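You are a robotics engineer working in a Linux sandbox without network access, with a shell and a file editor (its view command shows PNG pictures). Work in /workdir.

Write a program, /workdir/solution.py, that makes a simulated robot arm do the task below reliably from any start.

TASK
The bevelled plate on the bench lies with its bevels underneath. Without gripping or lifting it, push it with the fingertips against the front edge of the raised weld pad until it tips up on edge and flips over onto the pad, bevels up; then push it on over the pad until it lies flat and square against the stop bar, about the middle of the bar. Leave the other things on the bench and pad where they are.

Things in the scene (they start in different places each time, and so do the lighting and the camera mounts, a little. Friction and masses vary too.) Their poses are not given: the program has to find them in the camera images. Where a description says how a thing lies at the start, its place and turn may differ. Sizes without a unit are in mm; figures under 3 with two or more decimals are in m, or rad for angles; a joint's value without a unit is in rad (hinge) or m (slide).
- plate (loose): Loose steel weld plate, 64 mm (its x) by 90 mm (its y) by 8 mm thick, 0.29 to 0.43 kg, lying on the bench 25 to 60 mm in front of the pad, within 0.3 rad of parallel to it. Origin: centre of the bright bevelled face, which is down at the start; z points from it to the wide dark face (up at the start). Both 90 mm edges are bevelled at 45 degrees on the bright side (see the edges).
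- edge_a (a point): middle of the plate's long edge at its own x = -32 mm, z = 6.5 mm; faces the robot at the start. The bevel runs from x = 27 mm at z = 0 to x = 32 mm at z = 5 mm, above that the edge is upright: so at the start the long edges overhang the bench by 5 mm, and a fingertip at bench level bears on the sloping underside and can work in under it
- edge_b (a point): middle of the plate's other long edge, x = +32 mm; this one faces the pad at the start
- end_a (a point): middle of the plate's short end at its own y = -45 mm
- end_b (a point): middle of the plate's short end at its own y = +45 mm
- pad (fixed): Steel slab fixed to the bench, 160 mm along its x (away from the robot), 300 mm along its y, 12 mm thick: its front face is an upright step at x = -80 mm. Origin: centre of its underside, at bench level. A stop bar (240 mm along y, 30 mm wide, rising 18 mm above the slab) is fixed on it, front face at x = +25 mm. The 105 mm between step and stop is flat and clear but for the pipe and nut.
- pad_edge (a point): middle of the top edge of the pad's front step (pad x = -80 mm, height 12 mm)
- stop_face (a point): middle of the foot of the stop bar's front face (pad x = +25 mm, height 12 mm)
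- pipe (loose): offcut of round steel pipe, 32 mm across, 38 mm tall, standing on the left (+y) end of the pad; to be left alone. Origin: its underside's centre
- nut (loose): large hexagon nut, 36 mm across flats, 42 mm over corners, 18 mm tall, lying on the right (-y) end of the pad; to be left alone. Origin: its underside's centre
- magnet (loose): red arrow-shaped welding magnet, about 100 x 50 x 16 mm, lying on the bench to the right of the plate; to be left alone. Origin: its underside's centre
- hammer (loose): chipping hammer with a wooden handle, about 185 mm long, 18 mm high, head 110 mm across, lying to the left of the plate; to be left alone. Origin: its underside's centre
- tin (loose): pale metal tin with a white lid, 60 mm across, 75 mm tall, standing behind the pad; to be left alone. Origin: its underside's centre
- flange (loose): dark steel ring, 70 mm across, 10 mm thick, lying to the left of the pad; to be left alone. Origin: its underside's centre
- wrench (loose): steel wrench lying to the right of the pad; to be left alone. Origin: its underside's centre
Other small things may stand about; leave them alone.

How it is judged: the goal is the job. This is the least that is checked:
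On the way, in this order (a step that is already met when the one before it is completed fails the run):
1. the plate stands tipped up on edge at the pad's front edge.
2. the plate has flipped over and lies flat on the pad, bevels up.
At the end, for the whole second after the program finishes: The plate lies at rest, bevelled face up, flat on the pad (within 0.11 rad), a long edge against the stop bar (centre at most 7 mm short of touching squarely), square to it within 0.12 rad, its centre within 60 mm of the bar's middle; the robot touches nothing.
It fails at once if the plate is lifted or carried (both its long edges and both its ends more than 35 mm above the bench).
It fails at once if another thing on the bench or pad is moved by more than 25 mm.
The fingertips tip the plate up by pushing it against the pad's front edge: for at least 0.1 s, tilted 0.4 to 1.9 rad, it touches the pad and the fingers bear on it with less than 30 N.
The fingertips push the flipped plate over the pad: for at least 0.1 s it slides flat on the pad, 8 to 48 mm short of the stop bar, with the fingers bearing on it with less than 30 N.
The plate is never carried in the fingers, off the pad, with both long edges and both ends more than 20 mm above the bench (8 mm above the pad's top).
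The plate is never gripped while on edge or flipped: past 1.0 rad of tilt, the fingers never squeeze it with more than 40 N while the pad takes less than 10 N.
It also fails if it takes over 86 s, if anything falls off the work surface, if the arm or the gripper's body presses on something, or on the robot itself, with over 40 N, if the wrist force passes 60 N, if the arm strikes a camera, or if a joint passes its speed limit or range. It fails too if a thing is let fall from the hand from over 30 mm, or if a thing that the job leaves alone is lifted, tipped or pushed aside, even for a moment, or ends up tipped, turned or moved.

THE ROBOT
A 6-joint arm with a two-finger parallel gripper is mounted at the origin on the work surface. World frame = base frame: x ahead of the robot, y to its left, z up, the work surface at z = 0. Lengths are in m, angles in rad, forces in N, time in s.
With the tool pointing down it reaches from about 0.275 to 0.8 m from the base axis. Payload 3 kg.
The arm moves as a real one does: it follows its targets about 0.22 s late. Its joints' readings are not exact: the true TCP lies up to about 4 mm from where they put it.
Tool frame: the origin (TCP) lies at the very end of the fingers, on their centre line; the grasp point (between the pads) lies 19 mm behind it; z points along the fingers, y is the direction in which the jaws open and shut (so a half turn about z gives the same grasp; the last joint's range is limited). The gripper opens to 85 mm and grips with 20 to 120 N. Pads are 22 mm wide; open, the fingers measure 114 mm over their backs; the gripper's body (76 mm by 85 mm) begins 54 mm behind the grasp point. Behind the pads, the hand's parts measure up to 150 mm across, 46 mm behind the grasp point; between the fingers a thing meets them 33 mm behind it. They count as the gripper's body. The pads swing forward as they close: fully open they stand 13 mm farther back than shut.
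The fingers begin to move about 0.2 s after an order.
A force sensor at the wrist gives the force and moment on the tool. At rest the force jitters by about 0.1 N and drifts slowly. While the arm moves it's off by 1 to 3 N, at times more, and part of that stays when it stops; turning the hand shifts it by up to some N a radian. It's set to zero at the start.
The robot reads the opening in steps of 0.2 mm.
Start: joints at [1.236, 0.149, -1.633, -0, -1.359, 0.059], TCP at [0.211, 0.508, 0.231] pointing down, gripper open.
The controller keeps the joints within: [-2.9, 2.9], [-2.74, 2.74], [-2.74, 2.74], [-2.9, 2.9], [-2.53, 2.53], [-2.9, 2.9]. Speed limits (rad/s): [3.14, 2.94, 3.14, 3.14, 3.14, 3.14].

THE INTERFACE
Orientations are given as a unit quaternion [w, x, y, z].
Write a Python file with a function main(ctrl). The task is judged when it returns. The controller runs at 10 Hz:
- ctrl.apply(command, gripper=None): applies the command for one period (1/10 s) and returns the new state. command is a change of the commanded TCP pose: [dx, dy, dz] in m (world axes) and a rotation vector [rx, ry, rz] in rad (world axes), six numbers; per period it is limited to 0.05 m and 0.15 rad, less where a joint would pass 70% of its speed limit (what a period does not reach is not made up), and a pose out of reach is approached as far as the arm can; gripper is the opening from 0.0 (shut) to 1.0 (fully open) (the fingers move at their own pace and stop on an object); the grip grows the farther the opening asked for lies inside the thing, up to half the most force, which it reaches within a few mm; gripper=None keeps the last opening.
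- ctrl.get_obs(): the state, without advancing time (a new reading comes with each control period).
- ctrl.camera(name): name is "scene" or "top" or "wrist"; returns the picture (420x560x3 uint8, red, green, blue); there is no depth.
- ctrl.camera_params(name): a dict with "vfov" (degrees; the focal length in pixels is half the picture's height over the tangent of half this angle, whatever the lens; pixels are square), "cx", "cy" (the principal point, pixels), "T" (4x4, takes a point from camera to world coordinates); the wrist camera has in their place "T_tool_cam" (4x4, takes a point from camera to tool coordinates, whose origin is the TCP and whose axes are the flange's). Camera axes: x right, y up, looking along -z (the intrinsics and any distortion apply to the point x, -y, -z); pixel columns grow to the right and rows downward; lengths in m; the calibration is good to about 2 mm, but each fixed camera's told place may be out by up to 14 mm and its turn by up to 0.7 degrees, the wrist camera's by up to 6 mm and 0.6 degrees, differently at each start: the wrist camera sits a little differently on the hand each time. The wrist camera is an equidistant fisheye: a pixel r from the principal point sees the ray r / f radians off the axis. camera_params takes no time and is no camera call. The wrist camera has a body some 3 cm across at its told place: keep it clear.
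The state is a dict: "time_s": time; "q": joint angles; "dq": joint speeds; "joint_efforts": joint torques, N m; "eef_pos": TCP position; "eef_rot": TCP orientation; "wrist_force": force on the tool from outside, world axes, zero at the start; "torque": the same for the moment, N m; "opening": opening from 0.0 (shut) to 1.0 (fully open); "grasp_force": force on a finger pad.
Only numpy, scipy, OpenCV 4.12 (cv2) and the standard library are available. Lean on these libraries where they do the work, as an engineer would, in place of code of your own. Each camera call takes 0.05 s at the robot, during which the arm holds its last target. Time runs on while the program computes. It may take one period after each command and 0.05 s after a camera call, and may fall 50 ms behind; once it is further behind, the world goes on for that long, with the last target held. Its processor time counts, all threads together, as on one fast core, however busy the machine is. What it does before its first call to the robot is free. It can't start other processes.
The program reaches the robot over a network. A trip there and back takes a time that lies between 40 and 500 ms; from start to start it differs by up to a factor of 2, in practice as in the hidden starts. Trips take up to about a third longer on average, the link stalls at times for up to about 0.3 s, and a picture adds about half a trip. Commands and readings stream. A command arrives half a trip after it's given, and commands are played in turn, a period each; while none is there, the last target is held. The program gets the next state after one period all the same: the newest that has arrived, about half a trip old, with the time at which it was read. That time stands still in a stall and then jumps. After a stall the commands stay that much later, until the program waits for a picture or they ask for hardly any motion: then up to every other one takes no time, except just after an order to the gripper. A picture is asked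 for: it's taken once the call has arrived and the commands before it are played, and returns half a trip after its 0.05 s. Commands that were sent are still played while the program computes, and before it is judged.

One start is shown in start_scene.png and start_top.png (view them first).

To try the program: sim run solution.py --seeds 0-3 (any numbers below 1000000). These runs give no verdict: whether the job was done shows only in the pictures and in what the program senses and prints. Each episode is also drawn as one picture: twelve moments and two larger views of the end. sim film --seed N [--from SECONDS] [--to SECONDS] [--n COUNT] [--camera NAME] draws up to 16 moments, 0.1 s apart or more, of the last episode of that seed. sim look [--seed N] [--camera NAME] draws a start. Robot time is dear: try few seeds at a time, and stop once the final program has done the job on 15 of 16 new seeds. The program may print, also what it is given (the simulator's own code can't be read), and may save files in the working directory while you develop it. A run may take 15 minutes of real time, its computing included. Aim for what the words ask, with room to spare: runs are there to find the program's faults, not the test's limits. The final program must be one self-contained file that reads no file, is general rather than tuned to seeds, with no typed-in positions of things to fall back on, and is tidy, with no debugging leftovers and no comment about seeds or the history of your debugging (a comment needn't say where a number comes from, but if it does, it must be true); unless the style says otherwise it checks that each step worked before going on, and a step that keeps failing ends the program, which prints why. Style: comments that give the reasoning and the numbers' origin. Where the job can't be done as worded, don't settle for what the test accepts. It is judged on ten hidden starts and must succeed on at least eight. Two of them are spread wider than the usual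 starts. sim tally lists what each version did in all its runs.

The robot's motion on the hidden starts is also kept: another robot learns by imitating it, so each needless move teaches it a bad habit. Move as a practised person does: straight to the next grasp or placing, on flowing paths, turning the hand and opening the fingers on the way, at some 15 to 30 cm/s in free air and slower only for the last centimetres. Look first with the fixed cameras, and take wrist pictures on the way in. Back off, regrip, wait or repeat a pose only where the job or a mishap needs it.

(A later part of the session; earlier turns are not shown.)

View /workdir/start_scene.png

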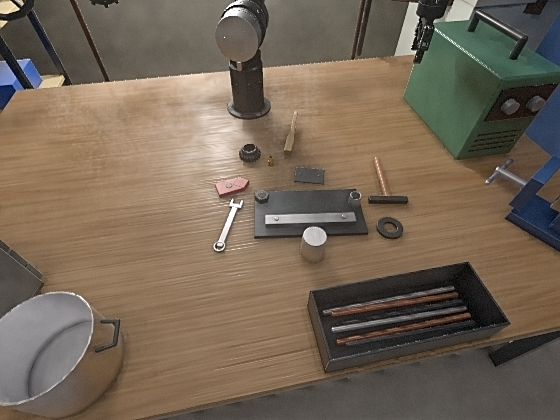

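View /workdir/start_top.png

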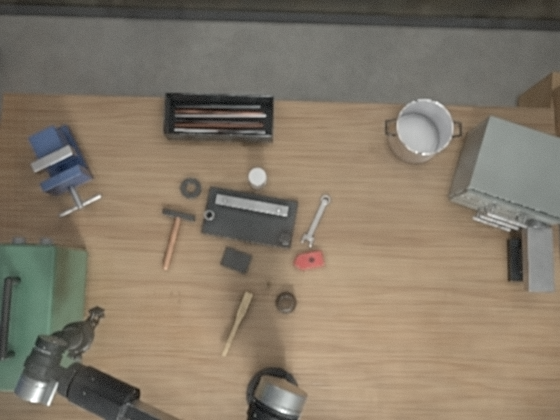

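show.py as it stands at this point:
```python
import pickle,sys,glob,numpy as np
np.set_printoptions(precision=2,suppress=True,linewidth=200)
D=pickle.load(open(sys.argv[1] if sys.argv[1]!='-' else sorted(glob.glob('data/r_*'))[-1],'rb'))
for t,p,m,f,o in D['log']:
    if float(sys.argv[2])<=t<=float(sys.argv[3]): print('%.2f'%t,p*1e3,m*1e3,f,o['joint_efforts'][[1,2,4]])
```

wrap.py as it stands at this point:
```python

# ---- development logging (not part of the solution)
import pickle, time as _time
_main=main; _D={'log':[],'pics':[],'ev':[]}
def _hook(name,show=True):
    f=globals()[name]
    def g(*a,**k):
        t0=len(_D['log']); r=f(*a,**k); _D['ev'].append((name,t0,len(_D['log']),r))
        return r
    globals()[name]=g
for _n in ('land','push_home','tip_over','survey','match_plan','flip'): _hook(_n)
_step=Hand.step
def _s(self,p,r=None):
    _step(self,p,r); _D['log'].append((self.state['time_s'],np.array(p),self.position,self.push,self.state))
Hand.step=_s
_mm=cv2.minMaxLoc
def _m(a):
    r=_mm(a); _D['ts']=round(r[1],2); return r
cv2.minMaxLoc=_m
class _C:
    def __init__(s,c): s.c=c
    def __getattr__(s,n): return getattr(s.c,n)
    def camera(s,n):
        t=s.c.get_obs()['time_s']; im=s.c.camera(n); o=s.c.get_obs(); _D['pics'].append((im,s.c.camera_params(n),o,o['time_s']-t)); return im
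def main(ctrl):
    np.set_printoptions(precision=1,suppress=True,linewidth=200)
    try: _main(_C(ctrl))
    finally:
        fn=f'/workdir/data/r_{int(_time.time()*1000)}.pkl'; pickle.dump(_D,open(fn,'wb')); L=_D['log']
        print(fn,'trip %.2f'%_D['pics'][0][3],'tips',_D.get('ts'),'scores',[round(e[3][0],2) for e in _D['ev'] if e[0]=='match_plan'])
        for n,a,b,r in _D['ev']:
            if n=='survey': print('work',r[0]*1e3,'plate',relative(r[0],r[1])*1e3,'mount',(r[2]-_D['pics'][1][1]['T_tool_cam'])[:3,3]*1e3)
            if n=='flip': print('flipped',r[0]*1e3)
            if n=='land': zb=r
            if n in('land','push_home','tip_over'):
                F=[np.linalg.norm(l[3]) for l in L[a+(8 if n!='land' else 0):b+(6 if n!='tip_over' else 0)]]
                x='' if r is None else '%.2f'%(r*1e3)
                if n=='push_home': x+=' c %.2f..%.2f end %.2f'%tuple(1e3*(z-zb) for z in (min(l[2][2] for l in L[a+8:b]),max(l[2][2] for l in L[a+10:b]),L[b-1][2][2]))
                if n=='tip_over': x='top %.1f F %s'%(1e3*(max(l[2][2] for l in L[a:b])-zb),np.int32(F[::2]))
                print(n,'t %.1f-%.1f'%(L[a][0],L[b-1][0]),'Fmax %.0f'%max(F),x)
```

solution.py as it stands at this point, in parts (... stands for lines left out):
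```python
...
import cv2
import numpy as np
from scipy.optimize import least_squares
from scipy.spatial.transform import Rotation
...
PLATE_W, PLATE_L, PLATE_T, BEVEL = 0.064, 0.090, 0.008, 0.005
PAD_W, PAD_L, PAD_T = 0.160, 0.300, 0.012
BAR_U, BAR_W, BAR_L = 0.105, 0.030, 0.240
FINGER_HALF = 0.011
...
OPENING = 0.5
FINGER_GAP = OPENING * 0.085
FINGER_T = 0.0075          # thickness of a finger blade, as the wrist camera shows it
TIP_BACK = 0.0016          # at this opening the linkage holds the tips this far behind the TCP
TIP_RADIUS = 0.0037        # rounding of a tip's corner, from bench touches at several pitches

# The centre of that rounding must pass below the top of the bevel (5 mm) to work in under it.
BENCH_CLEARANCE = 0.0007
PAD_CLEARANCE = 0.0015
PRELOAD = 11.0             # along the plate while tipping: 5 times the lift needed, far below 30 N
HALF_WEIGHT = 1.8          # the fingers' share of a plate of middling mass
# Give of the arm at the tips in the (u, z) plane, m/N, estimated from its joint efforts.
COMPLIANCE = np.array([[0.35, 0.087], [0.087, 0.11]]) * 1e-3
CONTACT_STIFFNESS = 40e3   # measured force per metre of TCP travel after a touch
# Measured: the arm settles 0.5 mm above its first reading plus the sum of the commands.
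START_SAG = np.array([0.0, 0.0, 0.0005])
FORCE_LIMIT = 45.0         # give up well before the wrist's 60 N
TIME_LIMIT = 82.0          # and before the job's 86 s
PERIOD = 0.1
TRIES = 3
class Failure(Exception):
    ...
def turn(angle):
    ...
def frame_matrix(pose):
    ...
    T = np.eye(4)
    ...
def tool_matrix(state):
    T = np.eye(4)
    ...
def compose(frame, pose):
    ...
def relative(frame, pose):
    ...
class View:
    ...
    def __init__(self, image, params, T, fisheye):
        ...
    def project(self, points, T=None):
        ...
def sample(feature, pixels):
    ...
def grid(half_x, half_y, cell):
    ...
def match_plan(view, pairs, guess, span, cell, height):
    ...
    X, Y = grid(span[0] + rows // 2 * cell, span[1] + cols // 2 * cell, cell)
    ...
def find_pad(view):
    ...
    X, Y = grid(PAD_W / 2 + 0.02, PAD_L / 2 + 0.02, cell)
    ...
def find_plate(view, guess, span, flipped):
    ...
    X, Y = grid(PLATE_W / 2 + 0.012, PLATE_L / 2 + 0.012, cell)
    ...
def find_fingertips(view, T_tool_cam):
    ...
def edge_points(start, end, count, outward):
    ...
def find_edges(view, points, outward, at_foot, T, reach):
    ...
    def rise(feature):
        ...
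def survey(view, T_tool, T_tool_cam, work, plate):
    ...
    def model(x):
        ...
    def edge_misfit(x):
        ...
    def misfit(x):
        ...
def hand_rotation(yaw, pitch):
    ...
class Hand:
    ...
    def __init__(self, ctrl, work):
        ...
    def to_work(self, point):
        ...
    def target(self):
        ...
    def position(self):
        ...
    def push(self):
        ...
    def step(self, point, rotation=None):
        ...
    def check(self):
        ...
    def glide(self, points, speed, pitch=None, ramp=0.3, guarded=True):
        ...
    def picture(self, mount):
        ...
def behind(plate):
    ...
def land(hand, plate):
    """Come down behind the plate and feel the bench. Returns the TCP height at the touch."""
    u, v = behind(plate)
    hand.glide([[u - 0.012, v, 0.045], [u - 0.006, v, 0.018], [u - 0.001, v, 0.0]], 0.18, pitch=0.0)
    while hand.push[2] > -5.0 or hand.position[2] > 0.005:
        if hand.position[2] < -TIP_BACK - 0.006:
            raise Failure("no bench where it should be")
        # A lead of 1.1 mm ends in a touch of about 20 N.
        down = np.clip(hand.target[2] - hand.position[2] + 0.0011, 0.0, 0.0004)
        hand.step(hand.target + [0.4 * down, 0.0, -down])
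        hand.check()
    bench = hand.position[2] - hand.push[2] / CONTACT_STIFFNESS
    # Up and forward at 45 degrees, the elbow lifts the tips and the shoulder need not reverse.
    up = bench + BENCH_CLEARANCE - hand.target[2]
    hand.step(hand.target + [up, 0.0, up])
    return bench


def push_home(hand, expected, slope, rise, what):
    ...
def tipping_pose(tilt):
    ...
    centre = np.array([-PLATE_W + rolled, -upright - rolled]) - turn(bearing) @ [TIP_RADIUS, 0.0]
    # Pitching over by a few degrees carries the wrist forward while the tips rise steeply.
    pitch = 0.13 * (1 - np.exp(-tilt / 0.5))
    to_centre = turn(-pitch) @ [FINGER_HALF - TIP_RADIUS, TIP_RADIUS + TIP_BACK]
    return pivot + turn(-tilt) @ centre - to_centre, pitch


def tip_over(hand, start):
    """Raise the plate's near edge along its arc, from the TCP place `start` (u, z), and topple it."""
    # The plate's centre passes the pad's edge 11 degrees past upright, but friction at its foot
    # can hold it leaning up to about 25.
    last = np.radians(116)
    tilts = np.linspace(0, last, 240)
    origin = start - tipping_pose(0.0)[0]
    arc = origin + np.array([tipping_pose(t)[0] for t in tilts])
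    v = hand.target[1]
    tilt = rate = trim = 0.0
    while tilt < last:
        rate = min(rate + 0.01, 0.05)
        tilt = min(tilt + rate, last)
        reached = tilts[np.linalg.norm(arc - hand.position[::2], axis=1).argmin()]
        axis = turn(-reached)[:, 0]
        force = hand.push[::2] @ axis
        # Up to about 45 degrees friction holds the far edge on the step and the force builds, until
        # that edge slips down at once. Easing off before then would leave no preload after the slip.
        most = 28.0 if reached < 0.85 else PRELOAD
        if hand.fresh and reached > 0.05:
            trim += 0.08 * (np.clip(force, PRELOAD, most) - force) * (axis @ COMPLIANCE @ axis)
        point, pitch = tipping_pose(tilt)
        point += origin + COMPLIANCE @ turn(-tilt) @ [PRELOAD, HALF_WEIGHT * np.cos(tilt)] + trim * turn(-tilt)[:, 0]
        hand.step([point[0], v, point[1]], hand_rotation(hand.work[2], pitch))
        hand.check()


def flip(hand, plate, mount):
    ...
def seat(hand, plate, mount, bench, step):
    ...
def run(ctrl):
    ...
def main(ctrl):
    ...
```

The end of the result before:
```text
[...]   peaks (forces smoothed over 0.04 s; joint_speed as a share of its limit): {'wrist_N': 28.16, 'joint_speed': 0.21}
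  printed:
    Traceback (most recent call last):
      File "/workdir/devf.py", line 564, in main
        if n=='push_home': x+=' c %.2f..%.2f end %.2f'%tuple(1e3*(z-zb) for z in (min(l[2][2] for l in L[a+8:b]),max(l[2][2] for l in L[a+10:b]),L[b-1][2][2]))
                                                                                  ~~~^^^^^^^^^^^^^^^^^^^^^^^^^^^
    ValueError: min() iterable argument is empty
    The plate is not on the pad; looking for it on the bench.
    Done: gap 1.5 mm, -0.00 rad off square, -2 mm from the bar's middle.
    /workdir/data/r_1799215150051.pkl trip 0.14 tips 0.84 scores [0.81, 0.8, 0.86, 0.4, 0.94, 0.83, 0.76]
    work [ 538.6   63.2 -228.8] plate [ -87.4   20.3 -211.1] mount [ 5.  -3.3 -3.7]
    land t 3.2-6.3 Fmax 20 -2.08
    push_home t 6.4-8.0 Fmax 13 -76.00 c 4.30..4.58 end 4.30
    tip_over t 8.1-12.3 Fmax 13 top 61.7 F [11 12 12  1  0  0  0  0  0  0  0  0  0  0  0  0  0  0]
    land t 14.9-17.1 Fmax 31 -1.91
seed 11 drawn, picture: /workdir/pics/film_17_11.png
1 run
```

```bash
cd /workdir; cat > arc.py <<'E'
import pickle,sys,glob,numpy as np
from solution import *
np.set_printoptions(precision=1,suppress=True,linewidth=200)
for fn in sys.argv[1:]:
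    D=pickle.load(open(fn,'rb')); ev={}
    for e in D['ev']: ev.setdefault(e[0],e)
    zb=ev['land'][3]; u0=ev['push_home'][3]; _,a,b,_=ev['tip_over']
    T=np.linspace(0,2.1,800); arc=np.array([tipping_pose(t)[0] for t in T]); arc+=np.array([u0,zb+.0007])-arc[0]
    print(fn)
    for t,p,m,f,o in D['log'][a-2:a+30]:
        i=np.linalg.norm(arc-m[::2],axis=1).argmin(); ax=turn(-T[i])[:,0]
        print('%.2f th %.0f dr %.2f'%(t,np.degrees(T[i]),((m[::2]-arc[i])@ax-f[::2]@ax/40e3)*1e3),f,'ang %.0f'%np.degrees(np.arctan2(-f[2],f[0])),'Mz %.2f'%o['torque'][2])
E
python3 arc.py data/r_1799215106478.pkl data/r_1799215105674.pkl data/r_1799215106022.pkl; python3 show.py data/r_1799215105674.pkl 4 7.4
```

```text
data/r_1799215106478.pkl
7.26 th 0 dr -0.03 [ 7.3 -0.3 -5.3] ang 36 Mz 0.02
7.38 th 0 dr 0.00 [10.  -0.3 -7.4] ang 36 Mz 0.03
7.47 th 0 dr -0.01 [ 13.2  -0.9 -11.3] ang 41 Mz 0.03
7.58 th 0 dr -0.03 [ 15.7  -1.2 -13.7] ang 41 Mz 0.05
7.66 th 0 dr 0.01 [14.7  0.3 -8.8] ang 31 Mz 0.05
7.78 th 0 dr 0.14 [10.9  0.7  1.4] ang -7 Mz 0.16
7.88 th 1 dr 0.17 [10.8  0.8  1.3] ang -7 Mz 0.17
7.98 th 3 dr 0.26 [10.9  0.6  0.7] ang -4 Mz 0.16
8.08 th 5 dr 0.26 [11.5  1.   0.6] ang -3 Mz 0.16
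8.18 th 8 dr 0.26 [12.4  1.1  0.2] ang -1 Mz 0.15
8.28 th 10 dr 0.23 [12.   0.4 -0.1] ang 1 Mz 0.15
8.38 th 13 dr 0.16 [12.8  0.7 -0.4] ang 2 Mz 0.13
8.47 th 16 dr 0.10 [12.6  0.5 -0.9] ang 4 Mz 0.13
8.58 th 19 dr -0.08 [13.9  0.8 -2.2] ang 9 Mz 0.15
8.68 th 21 dr -0.24 [14.   0.5 -2.7] ang 11 Mz 0.13
8.78 th 24 dr -0.48 [15.6 -0.  -4. ] ang 15 Mz 0.14
8.88 th 27 dr -0.72 [15.8  0.5 -5. ] ang 18 Mz 0.13
8.98 th 30 dr -0.99 [17.2  0.6 -6.4] ang 21 Mz 0.14
9.08 th 32 dr -1.34 [19.5  0.7 -8.6] ang 24 Mz 0.14
9.18 th 34 dr -1.65 [21.3  0.9 -9.8] ang 25 Mz 0.15
9.28 th 38 dr -0.55 [-0.6 -0.9 -1.1] ang 117 Mz -0.00
9.36 th 41 dr -0.40 [ 15.1   0.6 -11.3] ang 37 Mz 0.07
9.48 th 45 dr -0.35 [ 14.   -0.7 -10.4] ang 37 Mz 0.09
9.55 th 47 dr -0.20 [ 14.4  -0.7 -11.5] ang 39 Mz 0.11
9.68 th 51 dr -0.13 [ 13.1  -0.5 -12.8] ang 44 Mz 0.08
9.78 th 54 dr -0.13 [ 11.9  -0.6 -13.9] ang 49 Mz 0.10
9.86 th 56 dr -0.04 [ 11.2  -0.4 -13.7] ang 51 Mz 0.08
9.97 th 60 dr 0.10 [  9.5  -0.3 -12.6] ang 53 Mz 0.08
10.07 th 63 dr 0.07 [  8.5  -0.6 -12. ] ang 55 Mz 0.07
10.18 th 67 dr 0.11 [  6.7  -0.5 -10.9] ang 58 Mz 0.05
10.28 th 69 dr 0.11 [  4.8  -1.1 -10.5] ang 66 Mz 0.04
10.38 th 72 dr 0.10 [ 4.  -0.7 -9. ] ang 66 Mz 0.04
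data/r_1799215105674.pkl
8.12 th 0 dr 0.06 [ 8.5  0.2 -5.9] ang 35 Mz 0.02
8.22 th 0 dr 0.00 [ 9.8  0.7 -7.6] ang 38 Mz 0.03
8.32 th 0 dr 0.01 [11.9  0.8 -9. ] ang 37 Mz 0.05
8.42 th 0 dr -0.01 [ 14.2   1.4 -10.7] ang 37 Mz 0.04
8.53 th 0 dr 0.03 [15.2  3.5 -5.8] ang 21 Mz 0.02
8.63 th 0 dr 0.01 [14.1  5.9  1.3] ang -5 Mz -0.05
8.72 th 1 dr 0.01 [13.8  6.2  0.9] ang -4 Mz -0.04
8.82 th 3 dr 0.07 [14.   6.2  1. ] ang -4 Mz -0.03
8.92 th 5 dr 0.12 [13.8  5.8  0.4] ang -2 Mz -0.03
9.03 th 7 dr 0.14 [14.9  5.7  0.3] ang -1 Mz -0.03
9.12 th 10 dr 0.11 [15.3  5.9 -0.8] ang 3 Mz -0.02
9.22 th 13 dr 0.07 [14.8  5.3 -1.7] ang 6 Mz -0.01
9.33 th 16 dr -0.04 [15.9  5.  -1.5] ang 5 Mz -0.01
9.43 th 19 dr -0.20 [16.6  5.5 -2.7] ang 9 Mz -0.01
9.53 th 21 dr -0.35 [17.   5.3 -3.6] ang 12 Mz 0.00
9.62 th 24 dr -0.58 [18.1  4.7 -5. ] ang 15 Mz 0.02
9.73 th 27 dr -0.86 [18.8  5.  -6.7] ang 20 Mz 0.02
9.82 th 29 dr -1.10 [19.7  5.  -7.7] ang 21 Mz 0.03
9.93 th 32 dr -1.46 [21.3  4.5 -9.4] ang 24 Mz 0.03
10.03 th 34 dr -1.78 [ 22.8   4.4 -10.4] ang 25 Mz 0.06
10.12 th 37 dr -2.16 [ 25.    4.3 -13.5] ang 28 Mz 0.05
10.22 th 41 dr -0.77 [ 9.  -0.4 -4.5] ang 27 Mz -0.02
10.32 th 44 dr -0.78 [ 15.4   2.4 -12.1] ang 38 Mz -0.01
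10.43 th 47 dr -0.68 [ 15.9   2.5 -13.9] ang 41 Mz 0.02
10.53 th 50 dr -0.75 [ 16.2   2.  -14.9] ang 43 Mz 0.01
10.63 th 53 dr -0.82 [ 15.7   1.1 -16.1] ang 46 Mz 0.00
10.72 th 56 dr -0.89 [ 15.6   0.8 -17.7] ang 49 Mz -0.00
10.83 th 59 dr -0.96 [ 14.2   0.2 -19.5] ang 54 Mz 0.00
10.93 th 62 dr -1.02 [ 13.    0.1 -20.1] ang 57 Mz -0.00
11.03 th 65 dr -1.07 [ 12.1  -0.8 -19.9] ang 59 Mz -0.02
11.12 th 68 dr -1.14 [ 10.5  -0.9 -20.3] ang 63 Mz -0.03
11.22 th 71 dr -1.17 [  8.5  -1.  -18.8] ang 66 Mz -0.04
data/r_1799215106022.pkl
8.71 th 0 dr 0.00 [ 8.6  0.4 -5.3] ang 32 Mz -0.04
8.82 th 0 dr -0.00 [10.2  0.7 -6.6] ang 33 Mz -0.03
8.92 th 0 dr -0.01 [11.   0.8 -7.1] ang 33 Mz -0.03
9.02 th 0 dr -0.03 [12.5  1.  -8.7] ang 35 Mz -0.03
9.12 th 0 dr -0.06 [14.   0.9 -9.2] ang 33 Mz -0.03
9.22 th 0 dr -0.05 [13.1  0.9 -4.3] ang 18 Mz -0.03
9.33 th 0 dr -0.03 [10.1  4.6  2.6] ang -14 Mz -0.08
9.42 th 1 dr 0.00 [10.4  4.   1.9] ang -10 Mz -0.09
9.51 th 2 dr 0.03 [10.7  2.8  2. ] ang -11 Mz -0.06
9.62 th 5 dr 0.09 [11.4  2.2  1.6] ang -8 Mz -0.06
9.72 th 7 dr 0.13 [11.1  2.4  0.8] ang -4 Mz -0.07
9.82 th 10 dr 0.09 [12.3  2.3  0.5] ang -2 Mz -0.07
9.93 th 13 dr 0.06 [12.4  2.3  0.2] ang -1 Mz -0.05
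10.00 th 15 dr -0.01 [13.2  2.1  0.2] ang -1 Mz -0.06
10.12 th 18 dr -0.17 [13.4  2.  -1.2] ang 5 Mz -0.06
10.19 th 20 dr -0.27 [13.7  2.3 -1.8] ang 7 Mz -0.05
10.32 th 24 dr -0.53 [14.8  2.1 -2.8] ang 11 Mz -0.05
10.43 th 27 dr -0.76 [15.2  2.4 -3.7] ang 13 Mz -0.05
10.53 th 29 dr -1.01 [16.7  2.6 -5. ] ang 17 Mz -0.05
10.62 th 32 dr -1.32 [18.2  2.2 -6.7] ang 20 Mz -0.04
10.72 th 36 dr -0.10 [16.7  1.8 -9.7] ang 30 Mz -0.04
10.82 th 39 dr -0.19 [14.   1.1 -8.1] ang 30 Mz -0.03
10.93 th 42 dr -0.22 [13.3  0.8 -8. ] ang 31 Mz -0.04
11.03 th 45 dr -0.28 [13.   1.1 -7.8] ang 31 Mz -0.04
11.12 th 47 dr -0.24 [12.1  1.4 -9.5] ang 38 Mz -0.04
11.12 th 48 dr -0.24 [11.8  1.3 -9.5] ang 39 Mz -0.04
11.12 th 48 dr -0.24 [11.8  1.3 -9.5] ang 39 Mz -0.04
11.43 th 57 dr 0.47 [ 6.7  0.8 -6.3] ang 44 Mz -0.02
11.53 th 59 dr 0.49 [ 6.2  0.8 -6.3] ang 45 Mz -0.02
11.62 th 61 dr 0.48 [ 5.3  0.9 -5.9] ang 48 Mz -0.03
11.72 th 64 dr 0.47 [ 5.1  1.  -5.6] ang 48 Mz -0.02
11.82 th 66 dr 0.46 [ 4.5  0.6 -5.2] ang 49 Mz -0.02
4.02 [-123.     19.76  105.8 ] [-121.28   21.45  115.06] [-0.11 -0.22 -0.32] [12.7  30.48  2.72]
4.12 [-125.55   17.82   90.59] [-121.22   21.33  114.72] [-0.08 -0.06 -0.45] [19.95 30.3   2.86]
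4.22 [-127.75   15.9    74.19] [-121.23   21.25  112.19] [-0.35 -0.09 -1.12] [33.06 29.82  3.13]
4.33 [-129.23   14.21   57.68] [-122.01   20.76  104.57] [ 0.11 -0.93 -1.26] [38.29 29.93  3.13]
4.42 [-129.73   12.82   41.09] [-124.66   17.9    92.09] [-0.48 -0.73 -0.15] [31.83 30.56  3.  ]
4.50 [-128.84   11.85   24.48] [-126.64   15.86   81.08] [ 0.25 -1.19 -0.77] [29.49 30.65  2.97]
4.62 [-126.35   11.44    9.16] [-129.02   12.96   62.8 ] [ 0.38 -0.18 -0.82] [28.16 30.66  2.87]
4.72 [-124.33   11.4     1.08] [-129.72   11.26   45.33] [-0.82  0.81 -0.5 ] [26.37 30.56  2.69]
4.82 [-124.03   11.4     0.  ] [-129.25   10.3    30.61] [-0.6   0.5  -0.56] [17.04 29.27  2.46]
4.93 [-124.03   11.4     0.  ] [-127.94    9.8    14.33] [ 0.4  -0.47 -0.28] [-6.36 25.95  2.14]
5.03 [-124.03   11.4     0.  ] [-127.19    9.86    6.  ] [-0.7   0.7   0.34] [-13.39  25.25   2.08]
5.12 [-124.03   11.4     0.  ] [-126.3    10.18    1.98] [ 0.02  0.1  -0.28] [-6.35 25.75  2.21]
5.22 [-124.03   11.4     0.  ] [-125.07   10.65    1.02] [-0.21 -0.02 -0.33] [ 1.32 26.02  2.19]
5.33 [-123.99   11.4    -0.08] [-124.24   11.09    0.8 ] [-0.06  0.31 -0.4 ] [ 3.91 26.11  2.23]
5.42 [-123.91   11.4    -0.3 ] [-123.89   11.38    0.62] [-0.27  0.16 -0.34] [ 4.19 26.22  2.27]
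5.52 [-123.84   11.4    -0.48] [-123.81   11.55    0.42] [ 0.16  0.09 -0.63] [ 4.19 26.37  2.28]
5.62 [-123.75   11.4    -0.68] [-123.76   11.65    0.15] [ 0.13  0.17 -0.68] [ 4.29 26.39  2.26]
5.73 [-123.65   11.4    -0.95] [-123.74   11.68   -0.13] [ 0.04  0.42 -0.51] [ 4.2  26.31  2.24]
5.83 [-123.54   11.4    -1.23] [-123.7    11.68   -0.34] [-0.08  0.24 -0.35] [ 4.23 26.38  2.28]
5.92 [-123.45   11.4    -1.44] [-123.63   11.66   -0.56] [ 0.16  0.14 -0.38] [ 4.31 26.4   2.3 ]
6.00 [-123.36   11.4    -1.66] [-123.56   11.66   -0.76] [ 0.15  0.03 -0.41] [ 4.26 26.31  2.25]
6.11 [-123.29   11.4    -1.86] [-123.47   11.64   -1.04] [ 0.1   0.07 -0.51] [ 4.07 26.27  2.26]
6.22 [-123.17   11.4    -2.14] [-123.38   11.65   -1.33] [ 0.05 -0.06 -0.5 ] [ 4.11 26.34  2.22]
6.33 [-123.06   11.4    -2.43] [-123.26   11.62   -1.55] [ 0.14  0.12 -0.31] [ 4.19 26.32  2.26]
6.42 [-122.97   11.4    -2.65] [-123.18   11.63   -1.76] [ 0.06  0.02 -0.46] [ 4.28 26.23  2.25]
6.53 [-122.88   11.4    -2.86] [-123.05   11.62   -2.03] [-0.2  -0.15 -0.27] [ 4.16 26.22  2.26]
6.62 [-122.78   11.4    -3.13] [-122.98   11.62   -2.25] [ 1.08 -0.31 -3.45] [ 4.26 26.12  2.33]
6.71 [-122.69   11.4    -3.35] [-122.96   11.6    -2.3 ] [  4.24  -2.17 -10.26] [ 6.16 25.71  2.7 ]
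6.81 [-120.68   11.4    -1.34] [-122.96   11.59   -2.34] [  7.41  -3.54 -17.  ] [ 8.05 25.48  3.  ]
6.92 [-120.23   11.4    -1.34] [-122.91   11.56   -2.37] [ 11.42  -5.34 -24.66] [ 9.59 25.75  3.27]
7.02 [-116.85   11.28   -1.34] [-122.85   11.56   -2.38] [ 18.06  -5.8  -25.66] [ 8.72 29.65  2.55]
7.11 [-110.58   10.63   -1.34] [-121.85   11.42   -2.11] [-0.09  0.3  -0.03] [ 5.67 27.5   2.01]
7.22 [-103.92    9.49   -1.34] [-119.23   11.1    -1.45] [-0.04  0.01 -0.11] [ 9.72 28.15  0.97]
7.33 [-97.31   8.09  -1.34] [-115.34   10.73   -1.25] [ 3.17 -0.34 -0.62] [11.64 29.95 -0.41]
```

```bash
cd /workdir; python3 - <<'E'
s=open('solution.py').read()
def rep(a,b):
    global s
    assert s.count(a)==1,(s.count(a),a); s=s.replace(a,b)
rep("def tip_over(",'''def preload(tilt):
    """The force wanted along the plate.

    At first friction holds the far edge up on the step, and the force builds until that edge slips
    down to the bench at once. With less preload the plate's weight brings it down sooner and more
    gently; by then the slope of the plate lets a light push hold it up.
    """
    return np.interp(tilt, [0.05, 0.3, 0.5, 0.8], [PRELOAD, LIGHT_PRELOAD, LIGHT_PRELOAD, PRELOAD])


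def tip_over(''')
rep('''        # Up to about 45 degrees friction holds the far edge on the step and the force builds, until
        # that edge slips down at once. Easing off before then would leave no preload after the slip.
''','''        # Giving way to the force before the far edge has slipped would leave no preload after it.
''')
rep("np.clip(force, PRELOAD, most)","np.clip(force, preload(reached), most)")
rep("        point += origin + COMPLIANCE @ turn(-tilt) @ [PRELOAD, HALF_WEIGHT * np.cos(tilt)] + trim * turn(-tilt)[:, 0]\n",
"        wanted = turn(-tilt) @ [preload(tilt), HALF_WEIGHT * np.cos(tilt)]\n        point += origin + COMPLIANCE @ wanted + trim * turn(-tilt)[:, 0]\n")
rep("HALF_WEIGHT =","LIGHT_PRELOAD = 4.0\nHALF_WEIGHT =")
rep("A lead of 1.1 mm","A lead of 0.8 mm"); rep("+ 0.0011, 0.0","+ 0.0008, 0.0")
open('solution.py','w').write(s)
w=open('wrap.py').read()
w=w.replace("if n=='push_home': x","if n=='push_home' and b>a+10: x").replace("np.int32(F[::2])","np.int32(F[:20])")
open('wrap.py','w').write(w)
E
cat solution.py wrap.py > dev.py; sim run dev.py --seeds 8-9; python3 arc.py $(ls data/r_* | tail -2)
```

```text
seed 8: ran (18.63 s, 0.2 s of it while the program computed)
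  peaks (forces smoothed over 0.04 s; joint_speed as a share of its limit): {'wrist_N': 26.73, 'joint_speed': 0.21}
  printed:
    Done: gap 0.0 mm, -0.02 rad off square, -1 mm from the bar's middle.
    /workdir/data/r_1799215250016.pkl trip 0.16 tips 0.89 scores [0.82, 0.81, 0.86, 0.84, 0.82]
    work [527.8 123.3 143.3] plate [-62.   -3.5 -72.8] mount [ 1.6  1.3 -0.8]
    land t 3.4-6.3 Fmax 19 -2.09
    push_home t 6.4-7.7 Fmax 20 -75.34 c 0.48..0.59 end 0.48
    tip_over t 7.8-12.0 Fmax 23 top 60.7 F [ 8  7  7  7  8 10 11 14 16 20 23 17 18 19 20 21 21 16 11  9]
    flipped [9. 3. 0.]
    push_home t 14.2-16.1 Fmax 26 31.95 c 13.92..13.99 end 13.92
seed 9: ran (19.78 s, 0.17 s of it while the program computed)
  peaks (forces smoothed over 0.04 s; joint_speed as a share of its limit): {'wrist_N': 28.48, 'joint_speed': 0.29}
  printed:
    Done: gap 1.5 mm, -0.00 rad off square, 1 mm from the bar's middle.
    /workdir/data/r_1799215250379.pkl trip 0.13 tips 0.87 scores [0.86, 0.77, 0.86, 0.81, 0.74]
    work [ 501.  -134.8  145.2] plate [-67.1  18.7 231.2] mount [-0.4 -3.9  1.1]
    land t 3.9-7.3 Fmax 22 -2.07
    push_home t 7.4-8.7 Fmax 17 -76.00 c 0.48..0.69 end 0.48
    tip_over t 8.8-13.0 Fmax 28 top 63.1 F [ 9  8  8  8  9 10 12 13 17 20 24 27 18 18 20 22 22 23 24 24]
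    flipped [10.5  4.3  0. ]
    push_home t 15.2-17.2 Fmax 25 31.13 c 13.88..13.99 end 13.92
seed 8 drawn, picture: /workdir/pics/film_19_8.png
seed 9 drawn, picture: /workdir/pics/film_19_9.png
2 run
data/r_1799215250016.pkl
7.58 th 0 dr -0.02 [ 7.6 -0.3 -6. ] ang 38 Mz 0.01
7.66 th 0 dr 0.00 [ 9.1 -0.5 -7.1] ang 38 Mz 0.01
7.78 th 0 dr 0.01 [ 12.6  -1.2 -10.5] ang 40 Mz 0.03
7.88 th 0 dr -0.00 [ 15.3  -1.4 -13.2] ang 41 Mz 0.05
7.98 th 0 dr 0.09 [13.4  0.8 -6. ] ang 24 Mz 0.06
8.08 th 0 dr 0.15 [10.9  1.2  1.2] ang -6 Mz 0.17
8.18 th 1 dr 0.19 [11.1  1.3  1.2] ang -6 Mz 0.17
8.28 th 3 dr 0.22 [10.2  0.6  1.2] ang -7 Mz 0.16
8.38 th 5 dr 0.27 [9.8 0.8 1.3] ang -7 Mz 0.13
8.47 th 7 dr 0.30 [8.7 0.7 1.1] ang -7 Mz 0.13
8.58 th 11 dr 0.26 [8.4 1.1 0.2] ang -1 Mz 0.12
8.68 th 13 dr 0.20 [7.3 0.8 0.4] ang -3 Mz 0.09
8.78 th 16 dr 0.06 [ 7.8  0.4 -0.3] ang 2 Mz 0.10
8.88 th 19 dr -0.02 [ 7.3  0.9 -0.5] ang 4 Mz 0.09
8.98 th 22 dr -0.20 [ 8.   1.1 -1.2] ang 8 Mz 0.09
9.08 th 25 dr -0.45 [ 9.8  1.1 -2.6] ang 15 Mz 0.09
9.18 th 27 dr -0.66 [11.4  1.4 -2.8] ang 14 Mz 0.10
9.28 th 30 dr -0.97 [13.4  0.2 -4.8] ang 20 Mz 0.12
9.36 th 32 dr -1.20 [14.9  0.4 -6.3] ang 23 Mz 0.12
9.48 th 35 dr -1.62 [18.8  0.1 -8.3] ang 24 Mz 0.13
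9.55 th 36 dr -1.86 [ 20.9   0.1 -10.2] ang 26 Mz 0.15
9.68 th 42 dr -0.52 [14.3  0.4 -9.8] ang 35 Mz 0.05
9.78 th 45 dr -0.61 [ 14.3   0.2 -12. ] ang 40 Mz 0.07
9.86 th 47 dr -0.51 [ 14.4   0.3 -12.6] ang 41 Mz 0.02
9.97 th 50 dr -0.57 [ 14.8   0.5 -13.7] ang 43 Mz 0.03
10.07 th 53 dr -0.63 [ 14.8   0.7 -15.1] ang 46 Mz 0.02
10.18 th 57 dr -0.67 [ 13.9   0.8 -16.3] ang 49 Mz 0.01
10.28 th 60 dr 0.18 [  8.8   0.  -14. ] ang 58 Mz 0.09
10.38 th 63 dr 0.19 [ 6.4  0.1 -9.7] ang 57 Mz 0.08
10.48 th 66 dr 0.17 [ 5.6  0.2 -8.2] ang 56 Mz 0.04
10.57 th 69 dr 0.14 [ 4.7  0.4 -8. ] ang 60 Mz 0.04
10.68 th 72 dr 0.11 [ 3.5 -0.3 -7.4] ang 65 Mz 0.03
data/r_1799215250379.pkl
8.63 th 0 dr 0.03 [ 8.3  0.2 -6.8] ang 39 Mz 0.00
8.72 th 0 dr 0.00 [ 9.  -1.4 -7.6] ang 40 Mz 0.02
8.82 th 0 dr -0.01 [11.1 -1.  -8.9] ang 39 Mz 0.02
8.92 th 0 dr -0.02 [ 13.4  -0.7 -11. ] ang 39 Mz 0.01
9.03 th 0 dr -0.00 [13.9  0.5 -5.2] ang 20 Mz 0.01
9.12 th 0 dr 0.00 [12.4  2.1  1.1] ang -5 Mz -0.02
9.22 th 1 dr 0.04 [11.9  1.9  0.8] ang -4 Mz -0.01
9.33 th 3 dr 0.11 [11.9  1.3  1.4] ang -7 Mz -0.01
9.43 th 5 dr 0.11 [11.3  1.6  0.9] ang -4 Mz -0.01
9.53 th 8 dr 0.16 [10.3  1.1  0.6] ang -3 Mz -0.01
9.62 th 10 dr 0.13 [9.6 0.2 0. ] ang -0 Mz 0.01
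9.73 th 13 dr 0.06 [ 8.3  0.4 -0.7] ang 5 Mz -0.00
9.82 th 16 dr -0.02 [ 8.1  0.4 -0.7] ang 5 Mz 0.00
9.93 th 19 dr -0.22 [ 8.6 -0.  -1.2] ang 8 Mz -0.00
10.03 th 21 dr -0.38 [ 9.1 -0.  -0.8] ang 5 Mz 0.01
10.12 th 24 dr -0.60 [10.4  0.  -2.5] ang 14 Mz -0.01
10.22 th 27 dr -0.84 [11.6 -0.2 -3.2] ang 15 Mz -0.01
10.32 th 30 dr -1.11 [13.1  0.5 -4.5] ang 19 Mz -0.00
10.43 th 32 dr -1.43 [15.7  0.6 -6.4] ang 22 Mz 0.01
10.53 th 34 dr -1.79 [18.6  0.6 -8.6] ang 25 Mz 0.01
10.63 th 37 dr -2.17 [ 21.5   0.5 -11.1] ang 27 Mz 0.01
10.72 th 39 dr -2.52 [ 24.    0.5 -13.8] ang 30 Mz 0.02
10.83 th 44 dr -1.01 [ 13.4  -2.2 -12.2] ang 42 Mz -0.04
10.93 th 47 dr -0.87 [ 14.1  -0.2 -12.7] ang 42 Mz -0.01
11.03 th 50 dr -0.87 [ 15.5   0.1 -13.8] ang 42 Mz -0.01
11.12 th 53 dr -1.00 [ 15.4  -1.6 -15.9] ang 46 Mz -0.01
11.22 th 56 dr -1.08 [ 15.   -1.3 -16.7] ang 48 Mz -0.02
11.32 th 58 dr -1.20 [ 14.7  -1.8 -18.6] ang 52 Mz -0.02
11.43 th 62 dr -1.30 [ 13.9  -1.8 -19.7] ang 55 Mz -0.02
11.53 th 65 dr -1.43 [ 12.6  -2.1 -21. ] ang 59 Mz -0.04
11.62 th 68 dr -1.50 [ 12.3  -2.3 -20.7] ang 59 Mz -0.05
11.71 th 70 dr -1.58 [ 10.8  -3.1 -20.6] ang 62 Mz -0.04
```

```bash
cd /workdir; python3 - <<'E'
s=open('solution.py').read()
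def rep(a,b):
    global s
    assert s.count(a)==1,(s.count(a),a); s=s.replace(a,b)
a=s.index("def preload"); b=s.index("def tip_over("); s=s[:a]+s[b:]
rep("LIGHT_PRELOAD = 4.0\n",""); rep("preload(reached)","PRELOAD"); rep("preload(tilt)","PRELOAD")
rep('''        # Giving way to the force before the far edge has slipped would leave no preload after it.
''','''        # Up to 30 or 40 degrees friction holds the far edge up on the step and the force builds, until
        # that edge slips down at once. Giving way before then would leave no preload after the slip.
''')
rep("PRELOAD = 11.0             # along the plate while tipping: 5 times","PRELOAD = 12.0             # along the plate while tipping: 6 times")
rep("            trim += 0.08 *","            # The trim settles in 1.25 s, slowly enough for the delay of the readings.\n            trim += 0.08 *")
open('solution.py','w').write(s)
E
python3 show.py data/r_1799215250379.pkl 15.2 18.2; sed -n 255,520p solution.py
```

```text
15.30 [-35.86   4.31  11.44] [-44.23   3.21  12.45] [-0.01 -0.16 -0.07] [-8.41 25.51  2.06]
15.40 [-29.87   4.14  11.46] [-41.47   3.74  11.76] [ 0.58 -0.15 -0.13] [-1.75 27.76  2.17]
15.50 [-23.45   3.81  11.49] [-38.87   4.13  11.73] [ 1.06 -0.28 -0.25] [ 4.27 29.92  2.04]
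15.58 [-17.04   3.38  11.54] [-35.26   4.12  11.84] [ 0.91 -0.52 -0.89] [ 5.34 29.95  1.25]
15.68 [-10.64   2.86  11.6 ] [-29.4    3.77  11.86] [ 3.48 -0.7  -2.83] [ 2.27 29.77 -0.62]
15.79 [-4.24  2.29 11.67] [-23.37   3.47  11.61] [ 6.29  0.05 -5.97] [ 2.31 30.27 -1.06]
15.90 [ 2.15  1.71 11.74] [-17.68   3.25  11.72] [ 10.07  -0.08 -11.09] [ 3.18 30.14  0.31]
15.98 [ 8.55  1.15 11.8 ] [-12.36   2.83  11.82] [ 7.18 -1.22 -7.35] [ 2.65 29.99 -0.3 ]
16.09 [14.95  0.65 11.86] [-5.06  2.16 11.85] [ 6.58 -1.28 -6.72] [ 1.03 29.85 -0.76]
16.19 [21.37  0.26 11.9 ] [ 1.25  1.66 11.85] [ 6.62 -1.1  -5.66] [ 0.49 29.95 -0.69]
16.29 [27.35  0.04 11.93] [ 7.78  1.12 11.89] [ 5.78 -0.54 -5.23] [-0.33 29.98 -0.93]
16.37 [30.57  0.   11.93] [12.63  0.75 11.89] [ 4.51 -0.72 -4.29] [-1.68 29.54 -1.22]
16.48 [31.    0.   11.93] [19.55  0.4  11.92] [ 4.98 -0.57 -3.72] [-3.23 29.13 -1.08]
16.60 [31.   -0.   11.93] [25.47  0.22 11.9 ] [ 4.95 -0.3  -4.65] [-7.57 27.11 -0.97]
16.67 [31.   -0.   11.93] [27.71  0.19 11.89] [ 6.29 -0.06 -6.39] [-8.16 26.86 -0.69]
16.79 [31.21 -0.   11.93] [29.84  0.18 11.87] [ 7.15 -0.   -7.27] [-6.36 27.88 -0.5 ]
16.88 [32.21  0.   11.93] [30.57  0.17 11.88] [ 6.56 -0.13 -6.59] [-5.45 28.51 -0.59]
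16.98 [33.21 -0.   11.93] [30.93  0.16 11.88] [ 6.41 -0.05 -6.05] [-4.78 28.96 -0.66]
17.09 [34.21  0.   11.93] [31.34  0.17 11.88] [ 8.41  0.25 -6.96] [-4.09 29.82 -0.47]
17.19 [34.84 -0.   11.93] [31.42  0.21 11.86] [11.37  0.49 -9.91] [-3.53 30.41  0.44]
17.27 [34.17 -0.   12.63] [31.47  0.22 11.84] [ 14.31   0.78 -12.39] [-3.08 30.92  1.23]
17.39 [29.28 -0.   17.99] [31.56  0.22 11.82] [ 18.57   1.11 -16.47] [-3.07 31.38  2.42]
17.50 [20.91 -0.   28.61] [31.53  0.24 11.83] [ 18.1    1.36 -15.36] [-11.78  30.05   2.43]
17.59 [13.39 -0.   41.  ] [31.47  0.26 11.85] [ 14.04   2.4  -12.82] [-59.22  16.16   1.03]
17.70 [ 8.2  -0.   53.48] [32.28  0.15 15.98] [-0.89  0.67  0.13] [-84.19  -1.65  -3.63]
17.79 [ 6.33 -0.   60.48] [27.2   1.86 24.25] [0.23 0.02 0.25] [-72.04   3.85  -2.87]
17.89 [ 6.13 -0.   61.43] [19.62  3.7  36.19] [ 0.8  -0.56  0.25] [-54.86   8.24  -2.47]
17.98 [ 6.13 -0.   61.43] [14.56  3.01 47.41] [-0.24 -0.57 -0.53] [-42.4    7.92  -2.21]
18.09 [ 6.13 -0.   61.43] [10.87  1.71 56.54] [ 0.52 -0.12 -0.34] [-37.59   6.6   -2.  ]
18.19 [ 6.13 -0.   61.43] [ 8.77  0.96 59.88] [ 0.98 -0.76 -0.7 ] [-42.89   6.44  -2.13]
    for reach in (14, 7, 4):
        points, outward, mount = model(x)
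        found, normal, usable = find_edges(view, points, outward, at_foot, T_tool @ mount, reach)
        x = least_squares(misfit, x, loss="soft_l1", f_scale=0.5, x_scale="jac", ftol=1e-4).x
    good = usable & (abs(edge_misfit(x)) < 1.5)
    if good[at_foot].mean() < 0.5 or good[len(pad_edges):].mean() < 0.5:
        raise Failure("the edges in the wrist picture do not fit the pad and the plate")
    return x[:3], x[3:6], model(x)[2]


# ---------------------------------------------------------------- motion

def hand_rotation(yaw, pitch):
    """Fingers down, jaws across the push; a positive pitch leans the hand over towards the bar."""
    return Rotation.from_euler("ZYX", [yaw, pitch, np.pi])


class Hand:
    """Moves the TCP in the work frame, and keeps track of the commanded pose."""

    def __init__(self, ctrl, work):
        self.ctrl, self.work = ctrl, work
        self.state = ctrl.get_obs()
        self.sent = self.state["eef_pos"] + START_SAG
        self.rotation = Rotation.from_matrix(tool_matrix(self.state)[:3, :3])
        self.tare = np.zeros(3)
        self.fresh = True            # False while the link stalls and the state stands still

    def to_work(self, point):
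        return (np.linalg.inv(frame_matrix(self.work)) @ [*point, 1.0])[:3]

    @property
    def target(self):
        return self.to_work(self.sent)

    @property
    def position(self):
        return self.to_work(self.state["eef_pos"])

    @property
    def push(self):
        """The force that the fingers exert, in the work frame."""
        return frame_matrix(self.work)[:3, :3].T @ (self.tare - self.state["wrist_force"])

    def step(self, point, rotation=None):
        rotation = self.rotation if rotation is None else rotation
        goal = (frame_matrix(self.work) @ [*point, 1.0])[:3]
        before = self.state["time_s"]
        self.state = self.ctrl.apply([*(goal - self.sent), *(rotation * self.rotation.inv()).as_rotvec()], OPENING)
        self.sent, self.rotation = goal, rotation
        self.fresh = self.state["time_s"] > before

    def check(self):
        force = np.linalg.norm(self.push)
        if force > FORCE_LIMIT:
            raise Failure(f"the fingers met {force:.0f} N")
        if self.state["time_s"] > TIME_LIMIT:
            raise Failure("time has run out")

    def glide(self, points, speed, pitch=None, ramp=0.3, guarded=True):
        """Follow the Bezier curve from the present target through the control `points`."""
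        curve = np.array([self.target, *points])[:, None]
        s = np.linspace(0, 1, 100)[:, None]
        while len(curve) > 1:
            curve = curve[:-1] * (1 - s) + curve[1:] * s
        curve = curve[0]
        length = np.r_[0, np.cumsum(np.linalg.norm(np.diff(curve, axis=0), axis=1))]
        count = int(np.ceil((length[-1] / speed + ramp) / PERIOD))
        times = (np.arange(count) + 0.5) * PERIOD
        pace = np.sin(np.pi / 2 * np.minimum(np.minimum(times, times[::-1]) / ramp, 1)) ** 2
        start = self.rotation
        goal = start if pitch is None else hand_rotation(self.work[2], pitch)
        swing = (goal * start.inv()).as_rotvec()
        for share in np.cumsum(pace) / pace.sum():
            self.step([np.interp(share * length[-1], length, axis) for axis in curve.T],
                      Rotation.from_rotvec(share * swing) * start)
            if guarded:
                self.check()

    def picture(self, mount):
        """A wrist picture, once the arm, 0.22 s behind its targets, has come to rest."""
        for _ in range(3):
            self.step(self.target)
        image = self.ctrl.camera("wrist")
        self.state = self.ctrl.get_obs()
        self.tare = np.array(self.state["wrist_force"])    # pictures are taken in free air
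        return View(image, self.ctrl.camera_params("wrist"), tool_matrix(self.state) @ mount, fisheye=True)


# ---------------------------------------------------------------- the job
#
# The joints stick: in contact, reversing one swallows up to 5 mm of command. So from the landing
# until the plate topples, the hand always moves forward, and shoulder and elbow keep their direction.
# Readings come late, so near a contact the target is kept on a short lead from the measured position:
# that bounds the force whatever the network's delay.

def behind(plate):
    """TCP place (u, v) 7 mm behind the plate, opposite the middle of its near edge."""
    u, v, _ = compose(plate, np.array([-PLATE_W / 2, 0.0, 0.0]))
    return u - (FINGER_GAP / 2 + FINGER_T) * abs(np.tan(plate[2])) - FINGER_HALF - 0.007, v


def land(hand, plate):
    """Come down behind the plate and feel the bench. Returns the TCP height at the touch."""
    u, v = behind(plate)
    hand.glide([[u - 0.012, v, 0.045], [u - 0.006, v, 0.018], [u - 0.001, v, 0.0]], 0.18, pitch=0.0)
    while hand.push[2] > -5.0 or hand.position[2] > 0.005:
        if hand.position[2] < -TIP_BACK - 0.006:
            raise Failure("no bench where it should be")
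        # A lead of 0.8 mm ends in a touch of about 20 N.
        down = np.clip(hand.target[2] - hand.position[2] + 0.0008, 0.0, 0.0004)
        hand.step(hand.target + [0.4 * down, 0.0, -down])
        hand.check()
    bench = hand.position[2] - hand.push[2] / CONTACT_STIFFNESS
    # Up and forward at 45 degrees, the elbow lifts the tips and the shoulder need not reverse.
    up = bench + BENCH_CLEARANCE - hand.target[2]
    hand.step(hand.target + [up, 0.0, up])
    return bench


def push_home(hand, expected, slope, rise, what):
    """Push the plate until it stops, at TCP u near `expected`. Returns the u at which it did.

    On the way it is steered towards the middle, by up to `slope` times the distance, and the
    hand comes up by `rise`.
    """
    u, v, z = hand.target
    way = expected + 0.001 - u      # the arm's give of 0.35 mm/N takes up the last millimetre
    v_end = v - np.clip(v, -slope * way, slope * way)
    hand.glide([[u + 0.35 * way, v, z], [u + 0.7 * way, v_end, z + rise], [u + way, v_end, z + rise]], 0.07)
    # The readings lag, so this one still shows the force that it takes to slide the plate.
    sliding = np.clip(hand.push[0], 2.0, 7.0)
    while True:
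        before = hand.position[0]
        # A lead of 3.5 mm comes to some 20 N.
        hand.step(hand.target + [np.clip(before + 0.0035 - hand.target[0], 0.0, 0.001), 0.0, 0.0])
        hand.check()
        if hand.fresh and hand.push[0] > sliding + 5.0 and hand.position[0] - before < 0.0004:
            break
        if hand.position[0] > expected + 0.012:
            raise Failure(f"the plate did not come up against {what}")
    stop = hand.position[0] - hand.push[0] / CONTACT_STIFFNESS
    if stop < expected - 0.008:
        raise Failure(f"the plate is held up {1000 * (expected - stop):.0f} mm short of {what}")
    return stop


def tipping_pose(tilt):
    """TCP (u, z), with the step's foot as origin, and hand pitch, for the plate tilted by `tilt`."""
    upright = PLATE_T - BEVEL
    # The far top corner slides down the step, held up by one of the bevel's corners on the bench.
    # Past upright the plate leans over the pad's edge, and that corner slides back along the bench.
    if tilt < np.pi / 2:
        pivot = [0.0, max(PLATE_T * np.cos(tilt) - BEVEL * np.sin(tilt), upright * np.cos(tilt))]
    else:
        pivot = [PAD_T / np.tan(tilt), 0.0]
    # The tip's rounding bears on the top of the near bevel up to 45 degrees, then rolls down it.
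    bearing = min(tilt, np.pi / 4)
    rolled = TIP_RADIUS * (tilt - bearing) * np.sqrt(0.5)
    centre = np.array([-PLATE_W + rolled, -upright - rolled]) - turn(bearing) @ [TIP_RADIUS, 0.0]
    # Pitching over by a few degrees carries the wrist forward while the tips rise steeply.
    pitch = 0.13 * (1 - np.exp(-tilt / 0.5))
    to_centre = turn(-pitch) @ [FINGER_HALF - TIP_RADIUS, TIP_RADIUS + TIP_BACK]
    return pivot + turn(-tilt) @ centre - to_centre, pitch


def tip_over(hand, start):
    """Raise the plate's near edge along its arc, from the TCP place `start` (u, z), and topple it."""
    # The plate's centre passes the pad's edge 11 degrees past upright, but friction at its foot
    # can hold it leaning up to about 25.
    last = np.radians(116)
    tilts = np.linspace(0, last, 240)
    origin = start - tipping_pose(0.0)[0]
    arc = origin + np.array([tipping_pose(t)[0] for t in tilts])
    v = hand.target[1]
    tilt = rate = trim = 0.0
    while tilt < last:
        rate = min(rate + 0.01, 0.05)
        tilt = min(tilt + rate, last)
        reached = tilts[np.linalg.norm(arc - hand.position[::2], axis=1).argmin()]
        axis = turn(-reached)[:, 0]
        force = hand.push[::2] @ axis
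        # Up to 30 or 40 degrees friction holds the far edge up on the step and the force builds, until
        # that edge slips down at once. Giving way before then would leave no preload after the slip.
        most = 28.0 if reached < 0.85 else PRELOAD
        if hand.fresh and reached > 0.05:
            # The trim settles in 1.25 s, slowly enough for the delay of the readings.
            trim += 0.08 * (np.clip(force, PRELOAD, most) - force) * (axis @ COMPLIANCE @ axis)
        point, pitch = tipping_pose(tilt)
        wanted = turn(-tilt) @ [PRELOAD, HALF_WEIGHT * np.cos(tilt)]
        point += origin + COMPLIANCE @ wanted + trim * turn(-tilt)[:, 0]
        hand.step([point[0], v, point[1]], hand_rotation(hand.work[2], pitch))
        hand.check()


def flip(hand, plate, mount):
    """Flip the plate onto the pad. Returns its pose there and the TCP's bench height and step u."""
    for _ in range(TRIES):
        bench = land(hand, plate)
        step = push_home(hand, -PLATE_W - FINGER_HALF, 0.15, 0.0, "the step")
        tip_over(hand, np.array([step, bench + BENCH_CLEARANCE]))
        # Lift off first, so as not to drag the plate back; then swing round behind it. The plate
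        # lands with 20 to 25 mm hanging over the step.
        u, v, z = hand.target
        hand.glide([[u + 0.008, v, z + 0.016], [-0.05, v, z + 0.016], [-0.055, v, 0.045]], 0.15, pitch=0.0)
        view = hand.picture(mount)
        pose = find_plate(view, compose(hand.work, np.array([0.015, v, 0.0])), (0.015, 0.03, 0.2, 0.04), flipped=True)
        if pose is not None:
            return relative(hand.work, pose), bench, step
        print("The plate is not on the pad; looking for it on the bench.")
        hand.glide([[-0.085, v, 0.07]], 0.15)
        pose = find_plate(hand.picture(mount), compose(hand.work, np.array([-0.045, v, 0.0])),
                          (0.02, 0.03, 0.32, 0.04), flipped=False)
        if pose is None:
            raise Failure("the plate lies neither flat on the pad nor in front of it")
        plate = relative(hand.work, pose)
    raise Failure(f"the plate fell back {TRIES} times")


def seat(hand, plate, mount, bench, step):
    """Push the flipped plate against the bar, and back off."""
    height = bench + PAD_T + PAD_CLEARANCE
    for _ in range(TRIES):
        u, v = behind(plate)
        hand.glide([[u - 0.012, v, height + 0.012], [u - 0.006, v, height + 0.002], [u, v, height]], 0.12)
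        # The tips now bear on the foot of the bevel, 1 mm deeper than on the upright edge. Pushing
        # makes the arm sink; a rise of 0.5 mm keeps it from pressing the plate down on the pad.
        stop = push_home(hand, step + BAR_U + 0.001, 0.3, 0.0005, "the bar")
        # At 45 degrees shoulder and elbow come free together, so the tips do not dip onto the pad.
        v = hand.target[1]
        hand.glide([[stop - 0.02, v, height + 0.025], [stop - 0.025, v, height + 0.05]], 0.15, guarded=False)
        home = np.array([BAR_U - PLATE_W / 2, v, 0.0])
        pose = find_plate(hand.picture(mount), compose(hand.work, home), (0.03, 0.03, 0.2, 0.02), flipped=True)
        if pose is None:
            raise Failure("the plate is not to be seen at the bar")
        plate = relative(hand.work, pose)
        gap = home[0] - plate[0]
        if gap < 0.004 and abs(plate[2]) < 0.07:
            print(f"Done: gap {1000 * gap:.1f} mm, {plate[2]:.2f} rad off square, "
                  f"{1000 * plate[1]:.0f} mm from the bar's middle.")
            return
    raise Failure("the plate does not stay square against the bar")


def run(ctrl):
    params = ctrl.camera_params("top")
    top = View(ctrl.camera("top"), params, params["T"], fisheye=False)
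    work = find_pad(top)
    # The plate starts 25 to 60 mm before the step and within 0.3 rad; the search allows for more.
    plate = find_plate(top, compose(work, np.array([-0.08, 0.0, 0.0])), (0.045, 0.09, 0.52, 0.04), flipped=False)
    if plate is None:
        raise Failure("no plate in front of the pad")

    # From here, leaning back a little, the wrist camera sees the plate and the whole step.
    hand = Hand(ctrl, work)
    u, v, _ = relative(work, plate)
    hand.glide([[u - PLATE_W / 2 - 0.035, v, 0.115]], 0.28, pitch=-0.2, ramp=0.6)
    told = np.array(ctrl.camera_params("wrist")["T_tool_cam"])
    view = hand.picture(told)
    hand.work, plate, mount = survey(view, tool_matrix(hand.state), told, work, plate)

    try:
        plate, bench, step = flip(hand, relative(hand.work, plate), mount)
        seat(hand, plate, mount, bench, step)
    except Failure:
        hand.glide([hand.target + [-0.02, 0.0, 0.03]], 0.15, guarded=False)    # leave nothing under load
```

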